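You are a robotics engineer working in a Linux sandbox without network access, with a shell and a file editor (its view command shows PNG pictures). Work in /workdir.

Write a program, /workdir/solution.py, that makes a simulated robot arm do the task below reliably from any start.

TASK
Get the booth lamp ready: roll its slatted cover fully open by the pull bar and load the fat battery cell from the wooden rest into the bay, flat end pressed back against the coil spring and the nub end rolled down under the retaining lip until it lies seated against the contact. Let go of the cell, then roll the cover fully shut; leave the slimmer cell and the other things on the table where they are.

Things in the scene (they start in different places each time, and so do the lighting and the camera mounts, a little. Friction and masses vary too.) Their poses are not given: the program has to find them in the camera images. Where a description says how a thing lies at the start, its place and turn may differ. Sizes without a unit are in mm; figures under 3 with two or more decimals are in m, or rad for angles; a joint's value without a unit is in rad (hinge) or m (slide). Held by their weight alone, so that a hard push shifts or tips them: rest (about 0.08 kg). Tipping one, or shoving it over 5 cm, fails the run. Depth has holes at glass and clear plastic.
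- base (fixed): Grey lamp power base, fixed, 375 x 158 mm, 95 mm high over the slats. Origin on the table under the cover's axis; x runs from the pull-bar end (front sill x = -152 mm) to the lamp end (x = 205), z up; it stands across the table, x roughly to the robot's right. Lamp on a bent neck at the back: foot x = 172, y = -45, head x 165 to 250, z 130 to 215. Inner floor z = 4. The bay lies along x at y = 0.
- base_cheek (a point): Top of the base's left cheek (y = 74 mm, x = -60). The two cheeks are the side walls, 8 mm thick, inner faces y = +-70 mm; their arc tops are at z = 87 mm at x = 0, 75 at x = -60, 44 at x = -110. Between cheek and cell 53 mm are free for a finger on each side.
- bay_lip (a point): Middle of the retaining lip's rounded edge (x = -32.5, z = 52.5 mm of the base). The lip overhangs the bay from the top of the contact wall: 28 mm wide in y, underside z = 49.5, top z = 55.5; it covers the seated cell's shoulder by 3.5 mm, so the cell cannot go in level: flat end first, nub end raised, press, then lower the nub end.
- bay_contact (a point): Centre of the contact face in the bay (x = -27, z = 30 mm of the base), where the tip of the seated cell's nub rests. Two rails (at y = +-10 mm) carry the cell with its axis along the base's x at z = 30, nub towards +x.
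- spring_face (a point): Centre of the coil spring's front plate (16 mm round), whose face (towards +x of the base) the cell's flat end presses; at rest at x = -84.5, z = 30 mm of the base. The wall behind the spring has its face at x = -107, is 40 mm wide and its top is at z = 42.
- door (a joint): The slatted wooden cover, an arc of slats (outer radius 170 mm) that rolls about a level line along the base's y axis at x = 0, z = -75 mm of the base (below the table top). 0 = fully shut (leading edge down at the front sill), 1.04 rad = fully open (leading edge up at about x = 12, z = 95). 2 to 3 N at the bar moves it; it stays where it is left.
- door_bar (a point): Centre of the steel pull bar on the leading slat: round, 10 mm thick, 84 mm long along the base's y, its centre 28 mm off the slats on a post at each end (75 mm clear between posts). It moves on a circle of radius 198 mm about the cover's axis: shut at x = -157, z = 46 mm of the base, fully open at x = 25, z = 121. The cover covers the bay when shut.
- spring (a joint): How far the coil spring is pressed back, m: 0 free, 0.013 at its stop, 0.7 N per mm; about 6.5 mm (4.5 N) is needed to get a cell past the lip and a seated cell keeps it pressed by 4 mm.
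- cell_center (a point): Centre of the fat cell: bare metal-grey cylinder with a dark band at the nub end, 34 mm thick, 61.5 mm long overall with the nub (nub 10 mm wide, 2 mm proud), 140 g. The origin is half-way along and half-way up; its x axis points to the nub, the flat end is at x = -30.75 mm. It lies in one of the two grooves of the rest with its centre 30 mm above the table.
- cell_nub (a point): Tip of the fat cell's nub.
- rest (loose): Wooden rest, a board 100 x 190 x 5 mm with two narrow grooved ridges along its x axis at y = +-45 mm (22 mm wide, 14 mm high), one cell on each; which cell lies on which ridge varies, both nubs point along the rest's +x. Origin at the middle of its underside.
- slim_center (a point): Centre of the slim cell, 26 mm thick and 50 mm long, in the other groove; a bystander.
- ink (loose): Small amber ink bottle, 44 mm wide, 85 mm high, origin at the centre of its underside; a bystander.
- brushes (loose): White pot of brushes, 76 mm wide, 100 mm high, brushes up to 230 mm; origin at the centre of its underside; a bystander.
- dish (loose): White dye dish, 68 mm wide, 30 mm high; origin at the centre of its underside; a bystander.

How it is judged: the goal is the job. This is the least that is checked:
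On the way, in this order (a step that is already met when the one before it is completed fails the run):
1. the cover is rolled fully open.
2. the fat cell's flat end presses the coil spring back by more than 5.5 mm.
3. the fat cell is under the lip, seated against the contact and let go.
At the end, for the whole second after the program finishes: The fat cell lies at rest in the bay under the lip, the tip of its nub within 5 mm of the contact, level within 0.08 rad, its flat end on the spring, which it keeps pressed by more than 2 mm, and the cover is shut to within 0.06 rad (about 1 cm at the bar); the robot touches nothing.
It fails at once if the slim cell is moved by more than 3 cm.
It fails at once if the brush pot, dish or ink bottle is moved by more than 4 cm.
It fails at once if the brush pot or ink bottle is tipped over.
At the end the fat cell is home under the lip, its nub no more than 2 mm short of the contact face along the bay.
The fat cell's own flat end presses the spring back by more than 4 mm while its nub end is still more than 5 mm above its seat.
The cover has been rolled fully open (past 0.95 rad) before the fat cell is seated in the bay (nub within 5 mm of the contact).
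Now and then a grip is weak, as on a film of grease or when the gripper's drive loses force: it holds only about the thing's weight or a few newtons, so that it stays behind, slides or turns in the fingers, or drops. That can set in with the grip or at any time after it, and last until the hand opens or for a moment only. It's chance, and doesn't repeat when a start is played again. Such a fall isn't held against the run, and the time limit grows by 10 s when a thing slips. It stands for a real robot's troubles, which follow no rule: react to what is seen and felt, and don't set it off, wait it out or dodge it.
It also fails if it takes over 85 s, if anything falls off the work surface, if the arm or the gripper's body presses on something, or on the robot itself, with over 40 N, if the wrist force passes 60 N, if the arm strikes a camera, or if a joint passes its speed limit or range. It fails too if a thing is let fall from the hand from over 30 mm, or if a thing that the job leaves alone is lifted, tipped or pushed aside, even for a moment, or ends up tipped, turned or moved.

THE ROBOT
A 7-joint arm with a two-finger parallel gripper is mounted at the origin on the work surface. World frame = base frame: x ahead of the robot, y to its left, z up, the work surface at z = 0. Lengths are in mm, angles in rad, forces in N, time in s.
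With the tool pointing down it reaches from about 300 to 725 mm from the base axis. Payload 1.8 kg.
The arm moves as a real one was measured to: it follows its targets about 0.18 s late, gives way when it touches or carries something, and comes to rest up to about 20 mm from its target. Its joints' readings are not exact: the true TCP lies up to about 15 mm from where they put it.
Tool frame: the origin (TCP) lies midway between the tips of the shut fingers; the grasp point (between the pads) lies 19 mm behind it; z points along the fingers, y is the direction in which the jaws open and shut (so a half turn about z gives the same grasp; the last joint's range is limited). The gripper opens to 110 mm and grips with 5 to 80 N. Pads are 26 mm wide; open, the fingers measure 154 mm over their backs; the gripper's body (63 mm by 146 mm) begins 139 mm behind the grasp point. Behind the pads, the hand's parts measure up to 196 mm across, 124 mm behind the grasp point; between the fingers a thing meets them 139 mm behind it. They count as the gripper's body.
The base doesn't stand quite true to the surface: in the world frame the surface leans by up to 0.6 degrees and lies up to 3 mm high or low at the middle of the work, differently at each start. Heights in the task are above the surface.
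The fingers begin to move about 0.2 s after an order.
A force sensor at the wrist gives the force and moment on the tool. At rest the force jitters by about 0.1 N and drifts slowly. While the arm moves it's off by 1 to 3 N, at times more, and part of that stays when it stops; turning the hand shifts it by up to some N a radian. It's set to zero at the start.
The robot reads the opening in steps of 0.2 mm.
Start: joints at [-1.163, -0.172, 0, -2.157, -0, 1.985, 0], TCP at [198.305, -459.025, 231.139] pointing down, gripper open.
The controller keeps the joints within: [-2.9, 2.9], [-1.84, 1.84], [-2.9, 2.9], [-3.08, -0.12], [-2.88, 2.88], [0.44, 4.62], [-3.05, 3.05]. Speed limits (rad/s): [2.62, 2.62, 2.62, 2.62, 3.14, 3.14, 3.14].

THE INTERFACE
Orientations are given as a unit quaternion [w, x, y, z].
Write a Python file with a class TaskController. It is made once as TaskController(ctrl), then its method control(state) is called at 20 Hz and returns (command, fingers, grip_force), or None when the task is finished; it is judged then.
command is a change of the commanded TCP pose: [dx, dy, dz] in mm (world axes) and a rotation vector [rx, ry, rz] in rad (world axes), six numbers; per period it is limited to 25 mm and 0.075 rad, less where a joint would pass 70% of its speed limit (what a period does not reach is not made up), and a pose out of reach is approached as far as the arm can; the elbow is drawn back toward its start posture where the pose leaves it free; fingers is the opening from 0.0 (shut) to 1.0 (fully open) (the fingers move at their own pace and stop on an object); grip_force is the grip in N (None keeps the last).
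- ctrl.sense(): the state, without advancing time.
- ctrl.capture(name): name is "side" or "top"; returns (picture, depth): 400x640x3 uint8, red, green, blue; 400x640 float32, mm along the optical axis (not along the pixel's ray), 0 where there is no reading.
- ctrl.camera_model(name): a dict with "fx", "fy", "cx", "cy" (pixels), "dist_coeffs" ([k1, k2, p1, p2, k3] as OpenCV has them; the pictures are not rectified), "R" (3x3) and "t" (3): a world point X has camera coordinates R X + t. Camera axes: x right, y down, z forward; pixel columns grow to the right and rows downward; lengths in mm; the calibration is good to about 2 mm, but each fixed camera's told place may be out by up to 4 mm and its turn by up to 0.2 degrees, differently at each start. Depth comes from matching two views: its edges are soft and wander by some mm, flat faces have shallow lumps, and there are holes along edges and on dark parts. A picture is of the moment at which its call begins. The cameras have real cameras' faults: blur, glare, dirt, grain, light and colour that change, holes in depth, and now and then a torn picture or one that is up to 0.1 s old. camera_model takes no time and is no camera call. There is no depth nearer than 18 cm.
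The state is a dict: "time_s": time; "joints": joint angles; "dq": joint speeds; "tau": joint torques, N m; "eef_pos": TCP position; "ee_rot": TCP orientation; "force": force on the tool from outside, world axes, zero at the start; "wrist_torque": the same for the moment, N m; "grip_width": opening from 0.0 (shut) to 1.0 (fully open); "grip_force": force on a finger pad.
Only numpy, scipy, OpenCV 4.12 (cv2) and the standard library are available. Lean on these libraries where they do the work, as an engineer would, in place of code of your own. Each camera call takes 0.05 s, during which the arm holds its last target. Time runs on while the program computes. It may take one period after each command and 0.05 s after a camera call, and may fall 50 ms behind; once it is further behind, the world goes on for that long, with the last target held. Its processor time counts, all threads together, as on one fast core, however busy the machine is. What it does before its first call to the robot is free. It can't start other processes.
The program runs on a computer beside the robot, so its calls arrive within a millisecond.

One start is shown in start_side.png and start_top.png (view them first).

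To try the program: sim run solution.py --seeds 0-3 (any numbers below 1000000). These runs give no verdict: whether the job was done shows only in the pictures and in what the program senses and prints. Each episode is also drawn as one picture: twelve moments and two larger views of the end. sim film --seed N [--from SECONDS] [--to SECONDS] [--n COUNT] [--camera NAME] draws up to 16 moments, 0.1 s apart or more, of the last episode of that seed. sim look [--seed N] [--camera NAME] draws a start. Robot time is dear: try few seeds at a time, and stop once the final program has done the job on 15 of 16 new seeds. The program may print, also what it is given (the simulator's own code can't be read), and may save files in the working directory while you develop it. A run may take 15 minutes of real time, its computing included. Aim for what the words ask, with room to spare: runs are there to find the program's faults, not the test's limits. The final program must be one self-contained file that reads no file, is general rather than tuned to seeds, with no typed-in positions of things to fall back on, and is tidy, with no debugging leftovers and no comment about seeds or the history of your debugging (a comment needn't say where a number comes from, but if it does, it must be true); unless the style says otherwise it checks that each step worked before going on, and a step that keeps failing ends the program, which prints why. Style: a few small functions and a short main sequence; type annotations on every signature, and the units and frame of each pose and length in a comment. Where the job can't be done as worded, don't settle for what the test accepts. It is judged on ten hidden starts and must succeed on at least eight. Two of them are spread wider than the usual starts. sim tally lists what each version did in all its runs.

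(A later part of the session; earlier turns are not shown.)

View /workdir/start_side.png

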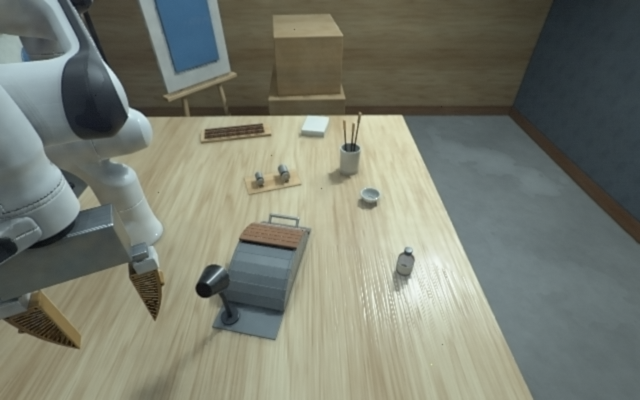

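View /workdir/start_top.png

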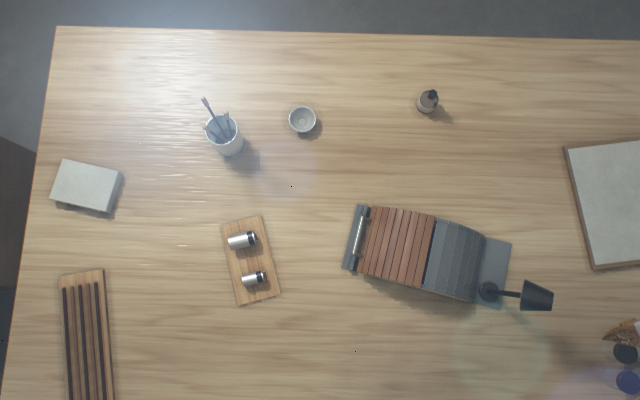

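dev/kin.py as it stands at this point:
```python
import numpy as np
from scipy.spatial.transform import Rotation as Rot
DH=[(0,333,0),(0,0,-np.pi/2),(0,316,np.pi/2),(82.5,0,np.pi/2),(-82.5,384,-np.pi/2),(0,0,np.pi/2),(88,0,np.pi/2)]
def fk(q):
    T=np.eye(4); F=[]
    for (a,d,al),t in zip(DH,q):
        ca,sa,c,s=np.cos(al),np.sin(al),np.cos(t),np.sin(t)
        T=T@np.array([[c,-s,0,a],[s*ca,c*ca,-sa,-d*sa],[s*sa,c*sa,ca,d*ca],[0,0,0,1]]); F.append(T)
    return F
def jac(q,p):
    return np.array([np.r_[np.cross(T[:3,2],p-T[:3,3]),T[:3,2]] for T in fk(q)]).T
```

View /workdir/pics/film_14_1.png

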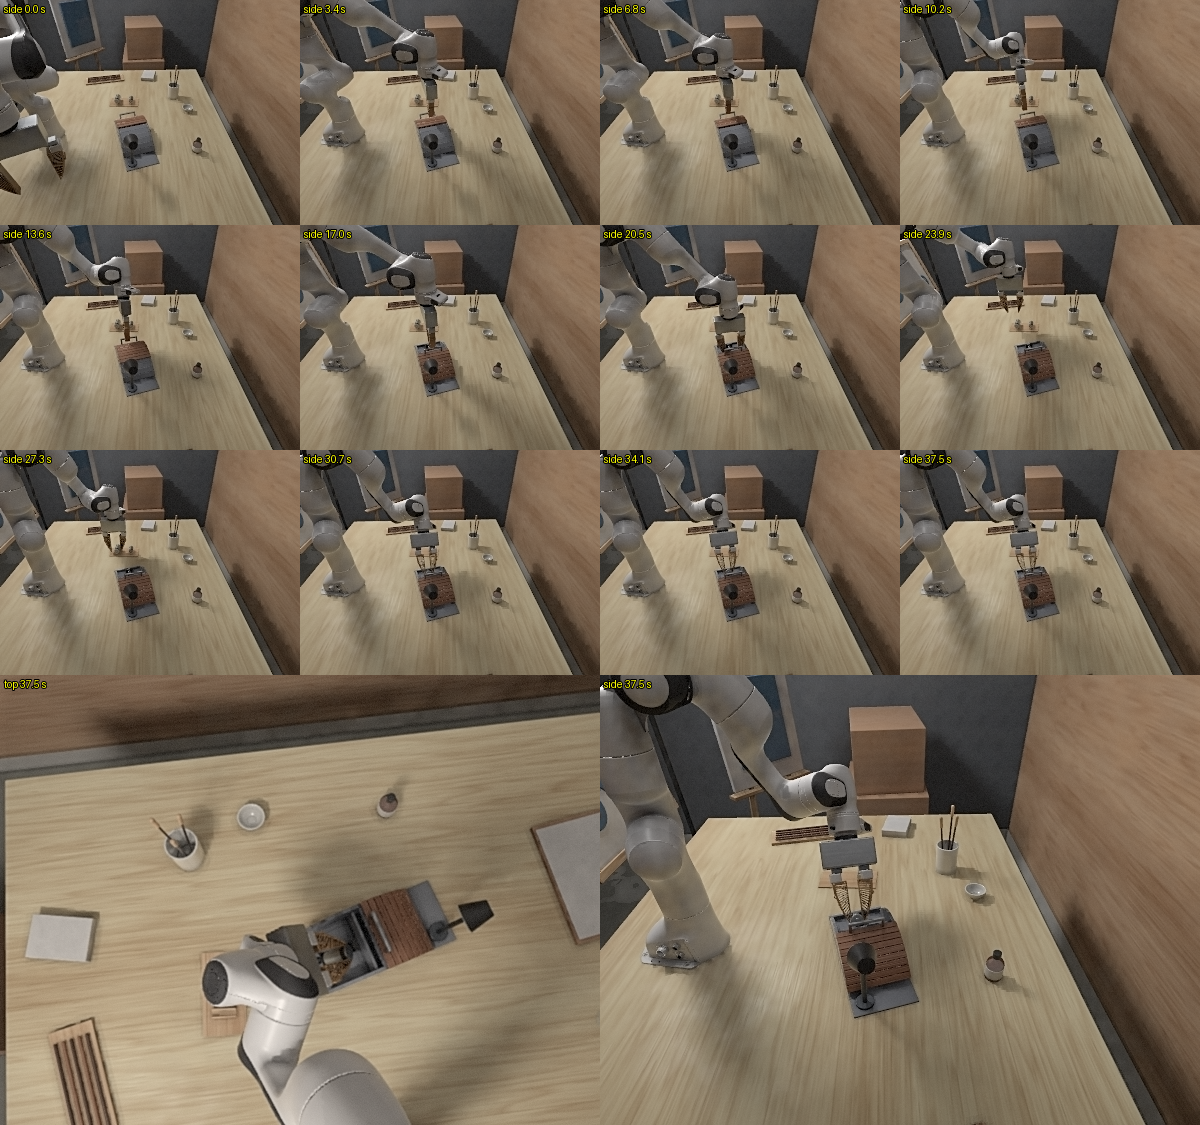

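```bash
cd /workdir; cat > dev/fit.py <<'E'
import pickle,numpy as np
from scipy.spatial.transform import Rotation as Rot
from scipy.optimize import differential_evolution
np.set_printoptions(precision=3,suppress=True,linewidth=200)
log,_=pickle.load(open('data/exp1.pkl','rb'))
t=np.array([l[0]['time_s'] for l in log]); P=np.array([l[0]['eef_pos'] for l in log]); C=np.array([l[1] for l in log[1:]]+[log[-1][1]]); F=np.array([l[0]['force'] for l in log])
sets=[(t,P,C,F)]
d=pickle.load(open('data/r_172896.pkl','rb')); L=d['log']; R=Rot.from_quat(d['base'][0]); o=d['base'][1]
g=lambda k:np.array([r[k] for r in L])
t=g('t'); due=np.vstack([g('due')[:1],g('due')[:-1]]); calm=1/(1+(np.linalg.norm(g('pose')[:,:3]-due[:,:3],axis=1)/25)**2)
dtr=np.vstack([np.zeros(3),np.diff(g('trim')[:,:3],axis=0)])
C=g('pose')[:,:3]+g('err')+g('trim')[:,:3]+0.5*dtr/.25
sets.append((t[:-60],(R.apply(g('pos')+g('err'))+o)[:-60],(R.apply(C)+o)[:-60],R.apply(g('F')+g('zero'))[:-60]))
def cyl(P,ref):
    az=np.arctan2(P[:,1],P[:,0]); return np.c_[np.hypot(P[:,0],P[:,1]),az*450,P[:,2]]
h=0.01
def sim(par,t,c,f,x0,pos):
    m,b,k,fr,dl,off=par; T=np.arange(t[0],t[-1],h); x=np.full(m.shape,x0); v=x*0; out=[]
    ci=np.interp(T[:,None]-dl[None],t+.025,c); fi=np.interp(T,t,f)
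    for i in range(len(T)):
        a=k*(ci[i]+off-x)+fi[i]
        vn=(v+h*a/m*1000)/(1+h*b/m); d=h*fr/m*1000/(1+h*b/m)
        v=np.sign(vn)*np.maximum(abs(vn)-d,0); x=x+h*v; out.append(x)
    return np.array(out)[np.minimum(((t-t[0])/h).round().astype(int),len(T)-1)]
for ax in range(3):
    data=[]
    for t,P,C,F in sets:
        az=np.arctan2(P[:,1],P[:,0]); f=[F[:,0]*np.cos(az)+F[:,1]*np.sin(az),-F[:,0]*np.sin(az)+F[:,1]*np.cos(az),F[:,2]][ax]
        data.append((t,cyl(C,0)[:,ax],f,cyl(P,0)[:,ax]))
    def cost(par):
        return sum(np.abs(sim(par,t,c,f,p[0],p)-p[:,None]).mean(0) for t,c,f,p in data)/2
    r=differential_evolution(cost,[(1,30),(10,300),(.2,1.5),(0,8),(0,.15),(-6,6)],vectorized=True,updating='deferred',maxiter=60,popsize=20,polish=False,seed=0)
    print(ax,r.x,r.fun)
E
time python3 dev/fit.py
```

```text
0 [  2.274 126.786   0.749   4.476   0.11   -1.992] 2.3716016012780314
1 [  6.563 132.414   1.5     2.075   0.127   1.158] 1.620800292494833
2 [ 8.038 81.319  0.663  3.297  0.088 -4.5  ] 1.423841576286163

real	0m48.489s
user	0m47.288s
sys	0m1.532s
```

```bash
cd /workdir; cat > dev/model.py <<'E'
import numpy as np
from kin import *
MS=[4.97,0.647,3.229,3.588,1.226,1.667,0.736+1.2]
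COM=np.array([(.0039,.0021,-.0476),(-.0031,-.0287,.0035),(.0275,.0393,-.0665),(-.0532,.1044,.0275),(-.012,.0411,-.0384),(.0601,-.0141,-.0105),(.005,0,.135)])*1000
IN=[(.03,.03,.009),(.008,.028,.026),(.037,.036,.011),(.026,.02,.028),(.036,.029,.009),(.002,.004,.005),(.02,.02,.006)]
Q0=np.array([-1.163,-.172,0,-2.157,0,1.985,0])
def J_at(F,p,n=7):
    F=np.array(F); z=F[:,:3,2]; J=np.vstack([np.cross(z,p-F[:,:3,3]).T/1000,z.T]); J[:,n:]=0; return J
def tcp(F): return F[-1][:3,3]+348.3*F[-1][:3,2]
def mass(F):
    M=np.eye(7)*.1
    for i,T in enumerate(F):
        J=J_at(F,T[:3,:3]@COM[i]+T[:3,3],i+1); M+=MS[i]*J[:3].T@J[:3]+J[3:].T@T[:3,:3]@np.diag(IN[i])@T[:3,:3].T@J[3:]
    return M
def ik(q,p,R):
    for i in range(2):
        F=fk(q); J=J_at(F,tcp(F)); Jp=np.linalg.pinv(J)
        q=q+Jp@np.r_[(p-tcp(F))/1000,Rot.from_matrix(R@F[-1][:3,:3].T).as_rotvec()]+(np.eye(7)-Jp@J)@(Q0-q)*(.05 if i==0 else 0)
    return q
# kx kr kq dx dq delay filt fr*7 bias*7
P0=np.r_[400,15,1,37,1,.04,.03,.4,1.2,.8,1.2,.4,.4,.3,np.zeros(7)]
class Sim:
    def __init__(s,par,q): s.par=par; s.q=q.copy(); s.v=q*0; s.qf=q.copy(); s.buf=[q.copy()]*40
    def prep(s):
        kx,kr,kq,dx,dq=s.par[:5]; F=fk(s.q); s.F=F
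        Jf=J_at(F,F[-1][:3,3]+107*F[-1][:3,2]); s.J=J_at(F,tcp(F)); s.p0=tcp(F); s.q0=s.q.copy()
        s.K=Jf.T@np.diag([kx]*3+[kr]*3)@Jf+kq*np.diag([40,30,50,25,35,25,10]); s.D=Jf.T@np.diag([dx]*3+[2*dx/37]*3)@Jf+dq*np.diag([4,6,5,5,3,2,1]); s.M=mass(F)
    def run(s,qt,ext,n=5,h=.01):
        s.prep(); fr=abs(s.par[7:14]); dl=np.clip(s.par[5]/h,0,30); i0=int(dl); w=dl-i0
        for _ in range(n):
            s.buf=[qt]+s.buf[:-1]; s.qf+=(s.buf[i0]*(1-w)+s.buf[i0+1]*w-s.qf)*h/(h+abs(s.par[6]))
            s.f=ext(s.p0+1000*s.J[:3]@(s.q-s.q0)) if callable(ext) else ext
            rhs=s.M@s.v+h*(s.K@(s.qf-s.q)+s.J[:3].T@s.f+s.par[14:21]); v=s.v
            for k in range(4): v=np.linalg.solve(s.M+h*s.D+np.diag(h*fr/np.sqrt(v*v+4e-6)),rhs)
            s.v=v; s.q=s.q+h*v
E
cat > dev/fit2.py <<'E'
import os; os.environ['OMP_NUM_THREADS']='1'
import pickle
from model import *
from multiprocessing import Pool
np.set_printoptions(precision=3,suppress=True,linewidth=200)
log,_=pickle.load(open('data/exp1.pkl','rb'))
t=np.array([l[0]['time_s'] for l in log]); P=np.array([l[0]['eef_pos'] for l in log]); C=np.array([l[1] for l in log[1:]]+[log[-1][1]]); F=np.array([l[0]['force'] for l in log]); RC=Rot.from_quat([l[2] for l in log[1:]]+[log[-1][2]]); Q=np.array([l[0]['joints'] for l in log])
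sets=[(t,P,C,F,RC,Q)]
d=pickle.load(open('data/r_172896.pkl','rb')); L=d['log']; R=Rot.from_quat(d['base'][0]); o=d['base'][1]
g=lambda k:np.array([r[k] for r in L])
dtr=np.vstack([np.zeros(3),np.diff(g('trim')[:,:3],axis=0)])
C=g('pose')[:,:3]+g('err')+g('trim')[:,:3]+0.5*dtr/.25
RC=R*Rot.from_rotvec(g('trim')[:,3:])*Rot.from_euler('xzy',np.c_[np.full(len(L),np.pi),g('pose')[:,3:]])
sets.append([x[:-30] for x in (g('t'),R.apply(g('pos')+g('err'))+o,R.apply(C)+o,R.apply(g('F')+g('zero')),RC,g('q'))])
D=[]
for t,P,C,F,RC,Q in sets:
    q=Q[0]; T=[]
    for c,r in zip(C,RC.as_matrix()): q=ik(q,c,r); T.append(q)
    D.append((t,P,T,F*(np.linalg.norm(F,axis=1)>2.5)[:,None],Q))
def res(par):
    out=[]
    for t,P,T,F,Q in D:
        s=Sim(par,Q[0])
        for i in range(len(t)-1):
            s.run(T[i],F[i],int(round((t[i+1]-t[i])/.01))); Fk=fk(s.q); out.append(np.r_[tcp(Fk)-P[i+1],60*Rot.from_matrix(Fk[-1][:3,:3]@fk(Q[i+1])[-1][:3,:3].T).as_rotvec()])
    return np.array(out).ravel()
if __name__=='__main__':
    p=P0.copy(); sc=np.r_[40,2,.1,4,.1,.005,.005,[.08]*14]
    with Pool(4) as pool:
        for it in range(7):
            rs=pool.map(res,[p]+[p+sc*e for e in np.eye(len(p))]); r=rs[0]; print(abs(r.reshape(-1,6)).mean(0),p,flush=True)
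            w=1/np.sqrt(np.maximum(abs(r),1)); J=(np.array(rs[1:])-r).T*w[:,None]
            p=p+sc*np.clip(-np.linalg.solve(J.T@J+5*np.eye(len(p)),J.T@(r*w)),-5,5); np.save('data/par.npy',p)
E
time python3 dev/fit2.py
```

```text
[2.709 3.563 3.491 0.668 0.441 0.74 ] [400.    15.     1.    37.     1.     0.04   0.03   0.4    1.2    0.8    1.2    0.4    0.4    0.3    0.     0.     0.     0.     0.     0.     0.  ]
[1.561 2.527 2.289 0.516 0.279 0.633] [441.426  18.865   0.98   40.475   1.038   0.053   0.042   0.321   1.017   0.856   1.125   0.561   0.488   0.322   0.103   0.4    -0.213  -0.4     0.017  -0.133  -0.021]
[1.46  2.312 1.523 0.469 0.261 0.602] [438.82   20.095   0.956  41.852   1.019   0.053   0.044   0.294   0.97    0.903   1.064   0.655   0.545   0.371   0.179   0.761  -0.384  -0.626   0.027  -0.161  -0.027]
[1.46  2.254 1.34  0.453 0.257 0.587] [434.986  20.738   0.945  42.164   0.98    0.054   0.045   0.302   0.983   0.944   1.027   0.716   0.572   0.416   0.246   0.901  -0.522  -0.713   0.039  -0.161  -0.018]
[1.471 2.234 1.278 0.449 0.254 0.577] [434.52   21.177   0.943  42.369   0.955   0.054   0.046   0.322   1.004   0.987   1.009   0.755   0.583   0.451   0.303   0.963  -0.638  -0.753   0.044  -0.159  -0.006]
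[1.476 2.23  1.248 0.449 0.251 0.571] [435.391  21.512   0.945  42.524   0.941   0.054   0.047   0.34    1.023   1.027   1.003   0.783   0.587   0.48    0.352   0.995  -0.736  -0.774   0.043  -0.157   0.004]
[1.477 2.232 1.23  0.45  0.249 0.566] [436.697  21.775   0.948  42.645   0.933   0.054   0.047   0.356   1.041   1.065   1.004   0.806   0.589   0.503   0.396   1.014  -0.82   -0.788   0.038  -0.156   0.013]

real	3m40.871s
user	12m55.265s
sys	0m0.547s
```

```bash
cd /workdir; cat > dev/tune.py <<'E'
import os; os.environ['OMP_NUM_THREADS']='1'
from model import *
from multiprocessing import Pool
import sys
np.set_printoptions(precision=2,suppress=True,linewidth=200)
PAR=np.load('data/par.npy'); DT=.05
def att(p): return Rot.from_euler('xzx',[np.pi,p[3],p[4]])
def scenario(c,cx,cy,fs,verbose=False):
    ki,kp,kd,ffr,fft,ffz,calmv,boost,ffl,krot,acc,lagT=c
    par=PAR.copy(); par[7:14]*=fs
    pose=np.array([cx-100,cy-120,240,0,0.]); q=Q0.copy()
    for u in np.linspace(0,1,30): q=ik(q,(1-u)*np.array([198,-459,231])+u*pose[:3],att(np.r_[0,0,0,-1.16*(1-u),0]).as_matrix())
    s=Sim(par,q); S=dict(q=q,pose=pose,hist=[pose]*3,due=pose.copy(),trim=np.zeros(6),fr=np.zeros(3),pos=pose[:3].copy(),prev=pose[:3].copy(),vel=np.zeros(3),R=att(pose),busy=0)
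    def step(p):
        d0=S['due']; S['due']=due=d0+(S['hist'][0]-d0)*lagT
        miss=due[:3]-S['pos']; v=(S['pos']-S['prev'])/DT; vr=(p-S['pose'])[:3]/DT; vd=(due-d0)[:3]/DT
        calm=1/(1+(max(np.linalg.norm(vr),np.linalg.norm(vd),np.linalg.norm(v))/calmv)**2)
        stuck=1/(1+(v/3)**2)
        S['trim']+=DT*calm*np.r_[ki*miss+boost*stuck*np.clip(miss-np.clip(miss,-.5,.5),-1.5,1.5),krot*np.clip((att(due)*S['R'].inv()).as_rotvec(),-.02,.02)]
        n=np.linalg.norm(vr)
        if n>0: S['fr']+=(vr/n-S['fr'])*min(1,n*DT/ffl)
        r=np.r_[p[:2],0]/np.hypot(*p[:2]); f=S['fr']
        ff=fft*f+(ffr-fft)*r*(f@r)+(ffz-fft)*f*[0,0,1]
        tgt=p[:3]+S['trim'][:3]+kp*miss+kd*(vd-v)+ff
        S['q']=ik(S['q'],tgt,(Rot.from_rotvec(S['trim'][3:])*att(p)).as_matrix()); s.run(S['q'],np.zeros(3))
        F=fk(s.q); S['prev']=S['pos']; S['pos']=tcp(F); S['R']=Rot.from_matrix(F[-1][:3,:3]); S['pose']=p; S['hist']=S['hist'][1:]+[p]
        return S['pos']-S['due'][:3]
    cost=[]
    def move(g,speed=260):
        a=S['pose']; g=np.array(g,float)+[cx,cy,0,0,0]; L=np.linalg.norm((g-a)[:3]); T=max(1.5*L/speed,np.sqrt(6*L/acc),1.5*np.linalg.norm((g-a)[3:])/1.2); n=int(T/DT)+1
        E=[]
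        for u in np.arange(1,n+1)/n: step(a+(g-a)*u*u*(3-2*u)); E.append(S['pos']-g[:3])
        for i in range(16): step(g); E.append(S['pos']-g[:3])
        E=np.array(E); over=max(0,(E@(g-a)[:3]).max()/L); e=np.linalg.norm(E[-9:],axis=1)
        cost.append(e.mean()+.3*over+1.5*T)
        if verbose: print('move',g,'T %.2f over %.1f'%(T,over),e[::2])
    def feel(d):
        d=np.array(d,float); E=np.array([step(S['pose']+np.r_[d*1.1,0,0]) for i in range(22)]); lat=np.linalg.norm(E-np.outer(E@d,d),axis=1)
        cost.append(lat[8:].mean()+.3*abs(E@d).mean())
        if verbose: print('feel',d,lat[::3],(E@d)[::3])
    move([0,0,120,0,0]); feel([0,0,-1]); move([0,0,125,0,0]); move([0,80,90,0,0]); feel([0,0,-1]); move([0,170,80,0,-.5]); move([0,150,45,0,-.5],90)
    move([0,40,150,1.57,0]); move([0,40,45,1.57,0]); feel([1,0,0]); move([0,60,130,1.57,0]); move([-40,380,90,1.4,0]); move([-40,380,18,1.4,0],120); move([-40,380,120,1.4,0]); move([0,50,110,1.57,-.6]); move([0,50,62,1.57,-.6],120); feel([0,-.57,-.82]); feel([0,.82,-.57])
    return np.mean(cost)
def ev(c): return (scenario(c,450,-50,1)+scenario(c,580,-180,1.2))/2
if __name__=='__main__':
    mu=np.array([2,.1,.02,4,1.5,3,80,3,3,.5,800,.5]); sd=np.array([.7,.2,.03,1.5,1,1.5,40,3,1.5,.4,250,.12]); rng=np.random.default_rng(0)
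    lo=np.array([.5,-.3,-.05,0,0,0,15,0,.5,0,250,.2]); hi=np.array([6,1,.2,9,5,9,400,20,10,2,2000,1])
    with Pool(4) as pool:
        for it in range(10):
            C=np.clip(mu+sd*rng.normal(size=(32,len(mu))),lo,hi); C[0]=mu; r=np.array(pool.map(ev,C)); b=C[np.argsort(r)[:8]]
            sd=.6*sd+.4*np.sqrt(((b-mu)**2).mean(0)); mu=b.mean(0); print(r[0].round(2),r.min().round(2),mu,flush=True)
    scenario(mu,450,-50,1,True); scenario(mu,580,-180,1.2,True)
E
time python3 dev/tune.py
```

```text
5.09 3.96 [  2.44   0.16   0.04   3.12   1.47   3.15  74.74   3.31   2.58   0.59 610.87   0.42]
4.23 3.32 [  2.72   0.36   0.04   3.52   1.35   2.39  68.34   3.48   3.31   0.44 574.83   0.37]
3.62 3.18 [  2.77   0.49   0.04   4.44   1.29   3.2   74.89   4.93   2.92   0.36 513.63   0.36]
3.35 2.91 [  3.03   0.61   0.06   4.53   1.44   2.45  81.07   4.74   2.53   0.4  513.6    0.36]
3.08 2.86 [  3.08   0.68   0.07   4.86   1.04   1.93  72.8    4.68   3.39   0.28 466.41   0.38]
3.01 2.97 [  3.09   0.75   0.05   5.14   0.77   2.42  76.38   5.54   3.5    0.34 447.49   0.36]
2.92 2.89 [  3.26   0.83   0.06   4.75   0.88   2.03  68.86   4.92   4.24   0.35 410.31   0.35]
2.87 2.8 [  3.41   0.87   0.08   4.94   0.55   2.57  74.17   5.46   4.54   0.28 395.04   0.35]
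2.76 2.67 [  3.55   0.88   0.08   5.06   0.58   2.79  83.21   5.57   4.88   0.29 403.85   0.34]
2.69 2.63 [  3.88   0.9    0.08   4.77   0.24   2.74  84.67   6.32   4.71   0.34 386.43   0.35]
move [450. -50. 120.   0.   0.] T 1.75 over 0.3 [0.62 0.16 0.26 0.36 0.45]
feel [ 0.  0. -1.] [0.5  0.53 0.53 0.88 0.56 0.27 0.26 0.05] [-0.07 -0.32 -1.35 -0.24  1.6   1.01  0.18  1.16]
move [450. -50. 125.   0.   0.] T 0.67 over 0.0 [1.58 1.16 0.7  0.35 0.21]
move [450.  30.  90.   0.   0.] T 1.16 over 0.4 [0.57 0.44 0.35 0.34 0.37]
feel [ 0.  0. -1.] [0.35 0.4  0.67 0.93 1.23 0.48 0.37 0.5 ] [ 0.21  0.13 -0.03  1.65  1.97  0.9   1.07  1.64]
move [450.  120.   80.    0.   -0.5] T 1.19 over 0.6 [3.12 2.9  2.85 2.74 2.7 ]
move [450.  100.   45.    0.   -0.5] T 0.79 over 0.2 [2.79 2.28 1.75 1.21 0.76]
move [450.   -10.   150.     1.57   0.  ] T 2.06 over 0.0 [1.13 0.95 0.9  0.9  0.88]
move [450.   -10.    45.     1.57   0.  ] T 1.28 over 0.0 [0.99 0.77 0.59 0.43 0.35]
feel [1. 0. 0.] [0.26 0.34 1.6  1.75 0.26 0.28 0.62 0.28] [-0.17 -0.18  0.39  2.29  1.68  2.02  2.78  1.71]
move [450.    10.   130.     1.57   0.  ] T 1.19 over 1.0 [1.13 1.02 1.12 1.36 1.2 ]
move [410.  330.   90.    1.4   0. ] T 2.25 over 0.9 [1.64 0.81 0.79 0.91 0.94]
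move [410.  330.   18.    1.4   0. ] T 1.06 over 0.5 [1.31 1.03 0.78 0.56 0.39]
move [410.  330.  120.    1.4   0. ] T 1.26 over 0.0 [0.79 0.52 0.47 0.5  0.53]
move [450.     0.   110.     1.57  -0.6 ] T 2.27 over 0.4 [1.26 0.94 0.77 0.76 0.84]
move [450.     0.    62.     1.57  -0.6 ] T 0.86 over 0.3 [0.36 0.37 0.35 0.47 0.65]
feel [ 0.   -0.57 -0.82] [0.74 0.91 1.47 2.14 0.48 0.49 0.96 0.5 ] [-0.02 -0.15 -1.22 -0.77  0.95  0.79  0.1   0.86]
feel [ 0.    0.82 -0.57] [1.17 1.16 1.05 1.45 1.97 1.77 0.18 0.34] [0.05 0.73 0.24 0.99 1.27 0.86 1.63 1.92]
move [ 580. -180.  120.    0.    0.] T 1.75 over 0.0 [1.81 1.36 0.98 0.65 0.39]
feel [ 0.  0. -1.] [0.18 0.05 0.32 1.2  1.9  2.18 1.59 0.56] [-0.21 -0.14 -0.28  0.8   1.22  0.27  0.37  1.24]
move [ 580. -180.  125.    0.    0.] T 0.67 over 0.5 [2.73 2.21 1.57 1.07 0.82]
move [ 580. -100.   90.    0.    0.] T 1.16 over 0.9 [2.14 1.81 1.45 1.16 0.95]
feel [ 0.  0. -1.] [0.78 0.47 0.44 1.15 1.54 1.84 1.77 0.93] [0.37 0.51 0.64 1.8  1.8  0.6  0.44 1.4 ]
move [580.  -10.   80.    0.   -0.5] T 1.19 over 0.4 [2.94 2.72 1.57 1.07 0.95]
move [580.  -30.   45.    0.   -0.5] T 0.79 over 0.2 [0.57 0.67 0.32 0.39 0.65]
move [ 580.   -140.    150.      1.57    0.  ] T 2.06 over 0.2 [1.13 1.   0.95 1.03 1.12]
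move [ 580.   -140.     45.      1.57    0.  ] T 1.28 over 0.1 [0.66 0.88 1.13 1.03 0.8 ]
feel [1. 0. 0.] [0.71 0.54 0.58 1.1  0.54 0.87 0.26 0.37] [ 0.   -0.16 -1.77 -0.94  1.87  1.45  2.36  3.07]
move [ 580.   -120.    130.      1.57    0.  ] T 1.19 over 0.0 [1.2  1.19 1.23 1.23 1.02]
move [540.  200.   90.    1.4   0. ] T 2.25 over 0.0 [1.51 1.15 0.97 0.79 0.56]
move [540.  200.   18.    1.4   0. ] T 1.06 over 0.5 [1.07 1.07 1.03 0.99 0.98]
move [540.  200.  120.    1.4   0. ] T 1.26 over 0.1 [1.64 1.16 0.61 0.27 0.34]
move [ 580.   -130.    110.      1.57   -0.6 ] T 2.27 over 0.2 [2.52 1.68 0.73 0.45 0.11]
move [ 580.   -130.     62.      1.57   -0.6 ] T 0.86 over 0.0 [1.81 1.73 1.43 1.3  1.3 ]
feel [ 0.   -0.57 -0.82] [1.3  1.35 1.42 1.34 0.49 0.16 0.61 0.14] [ 0.02 -0.06 -0.37  0.73  1.43  0.71  0.48  1.17]
feel [ 0.    0.82 -0.57] [1.31 0.9  0.63 0.55 0.78 0.86 1.01 1.07] [0.16 0.67 0.09 0.83 1.75 1.12 0.93 1.64]

real	12m2.026s
user	43m42.212s
sys	0m0.560s
```

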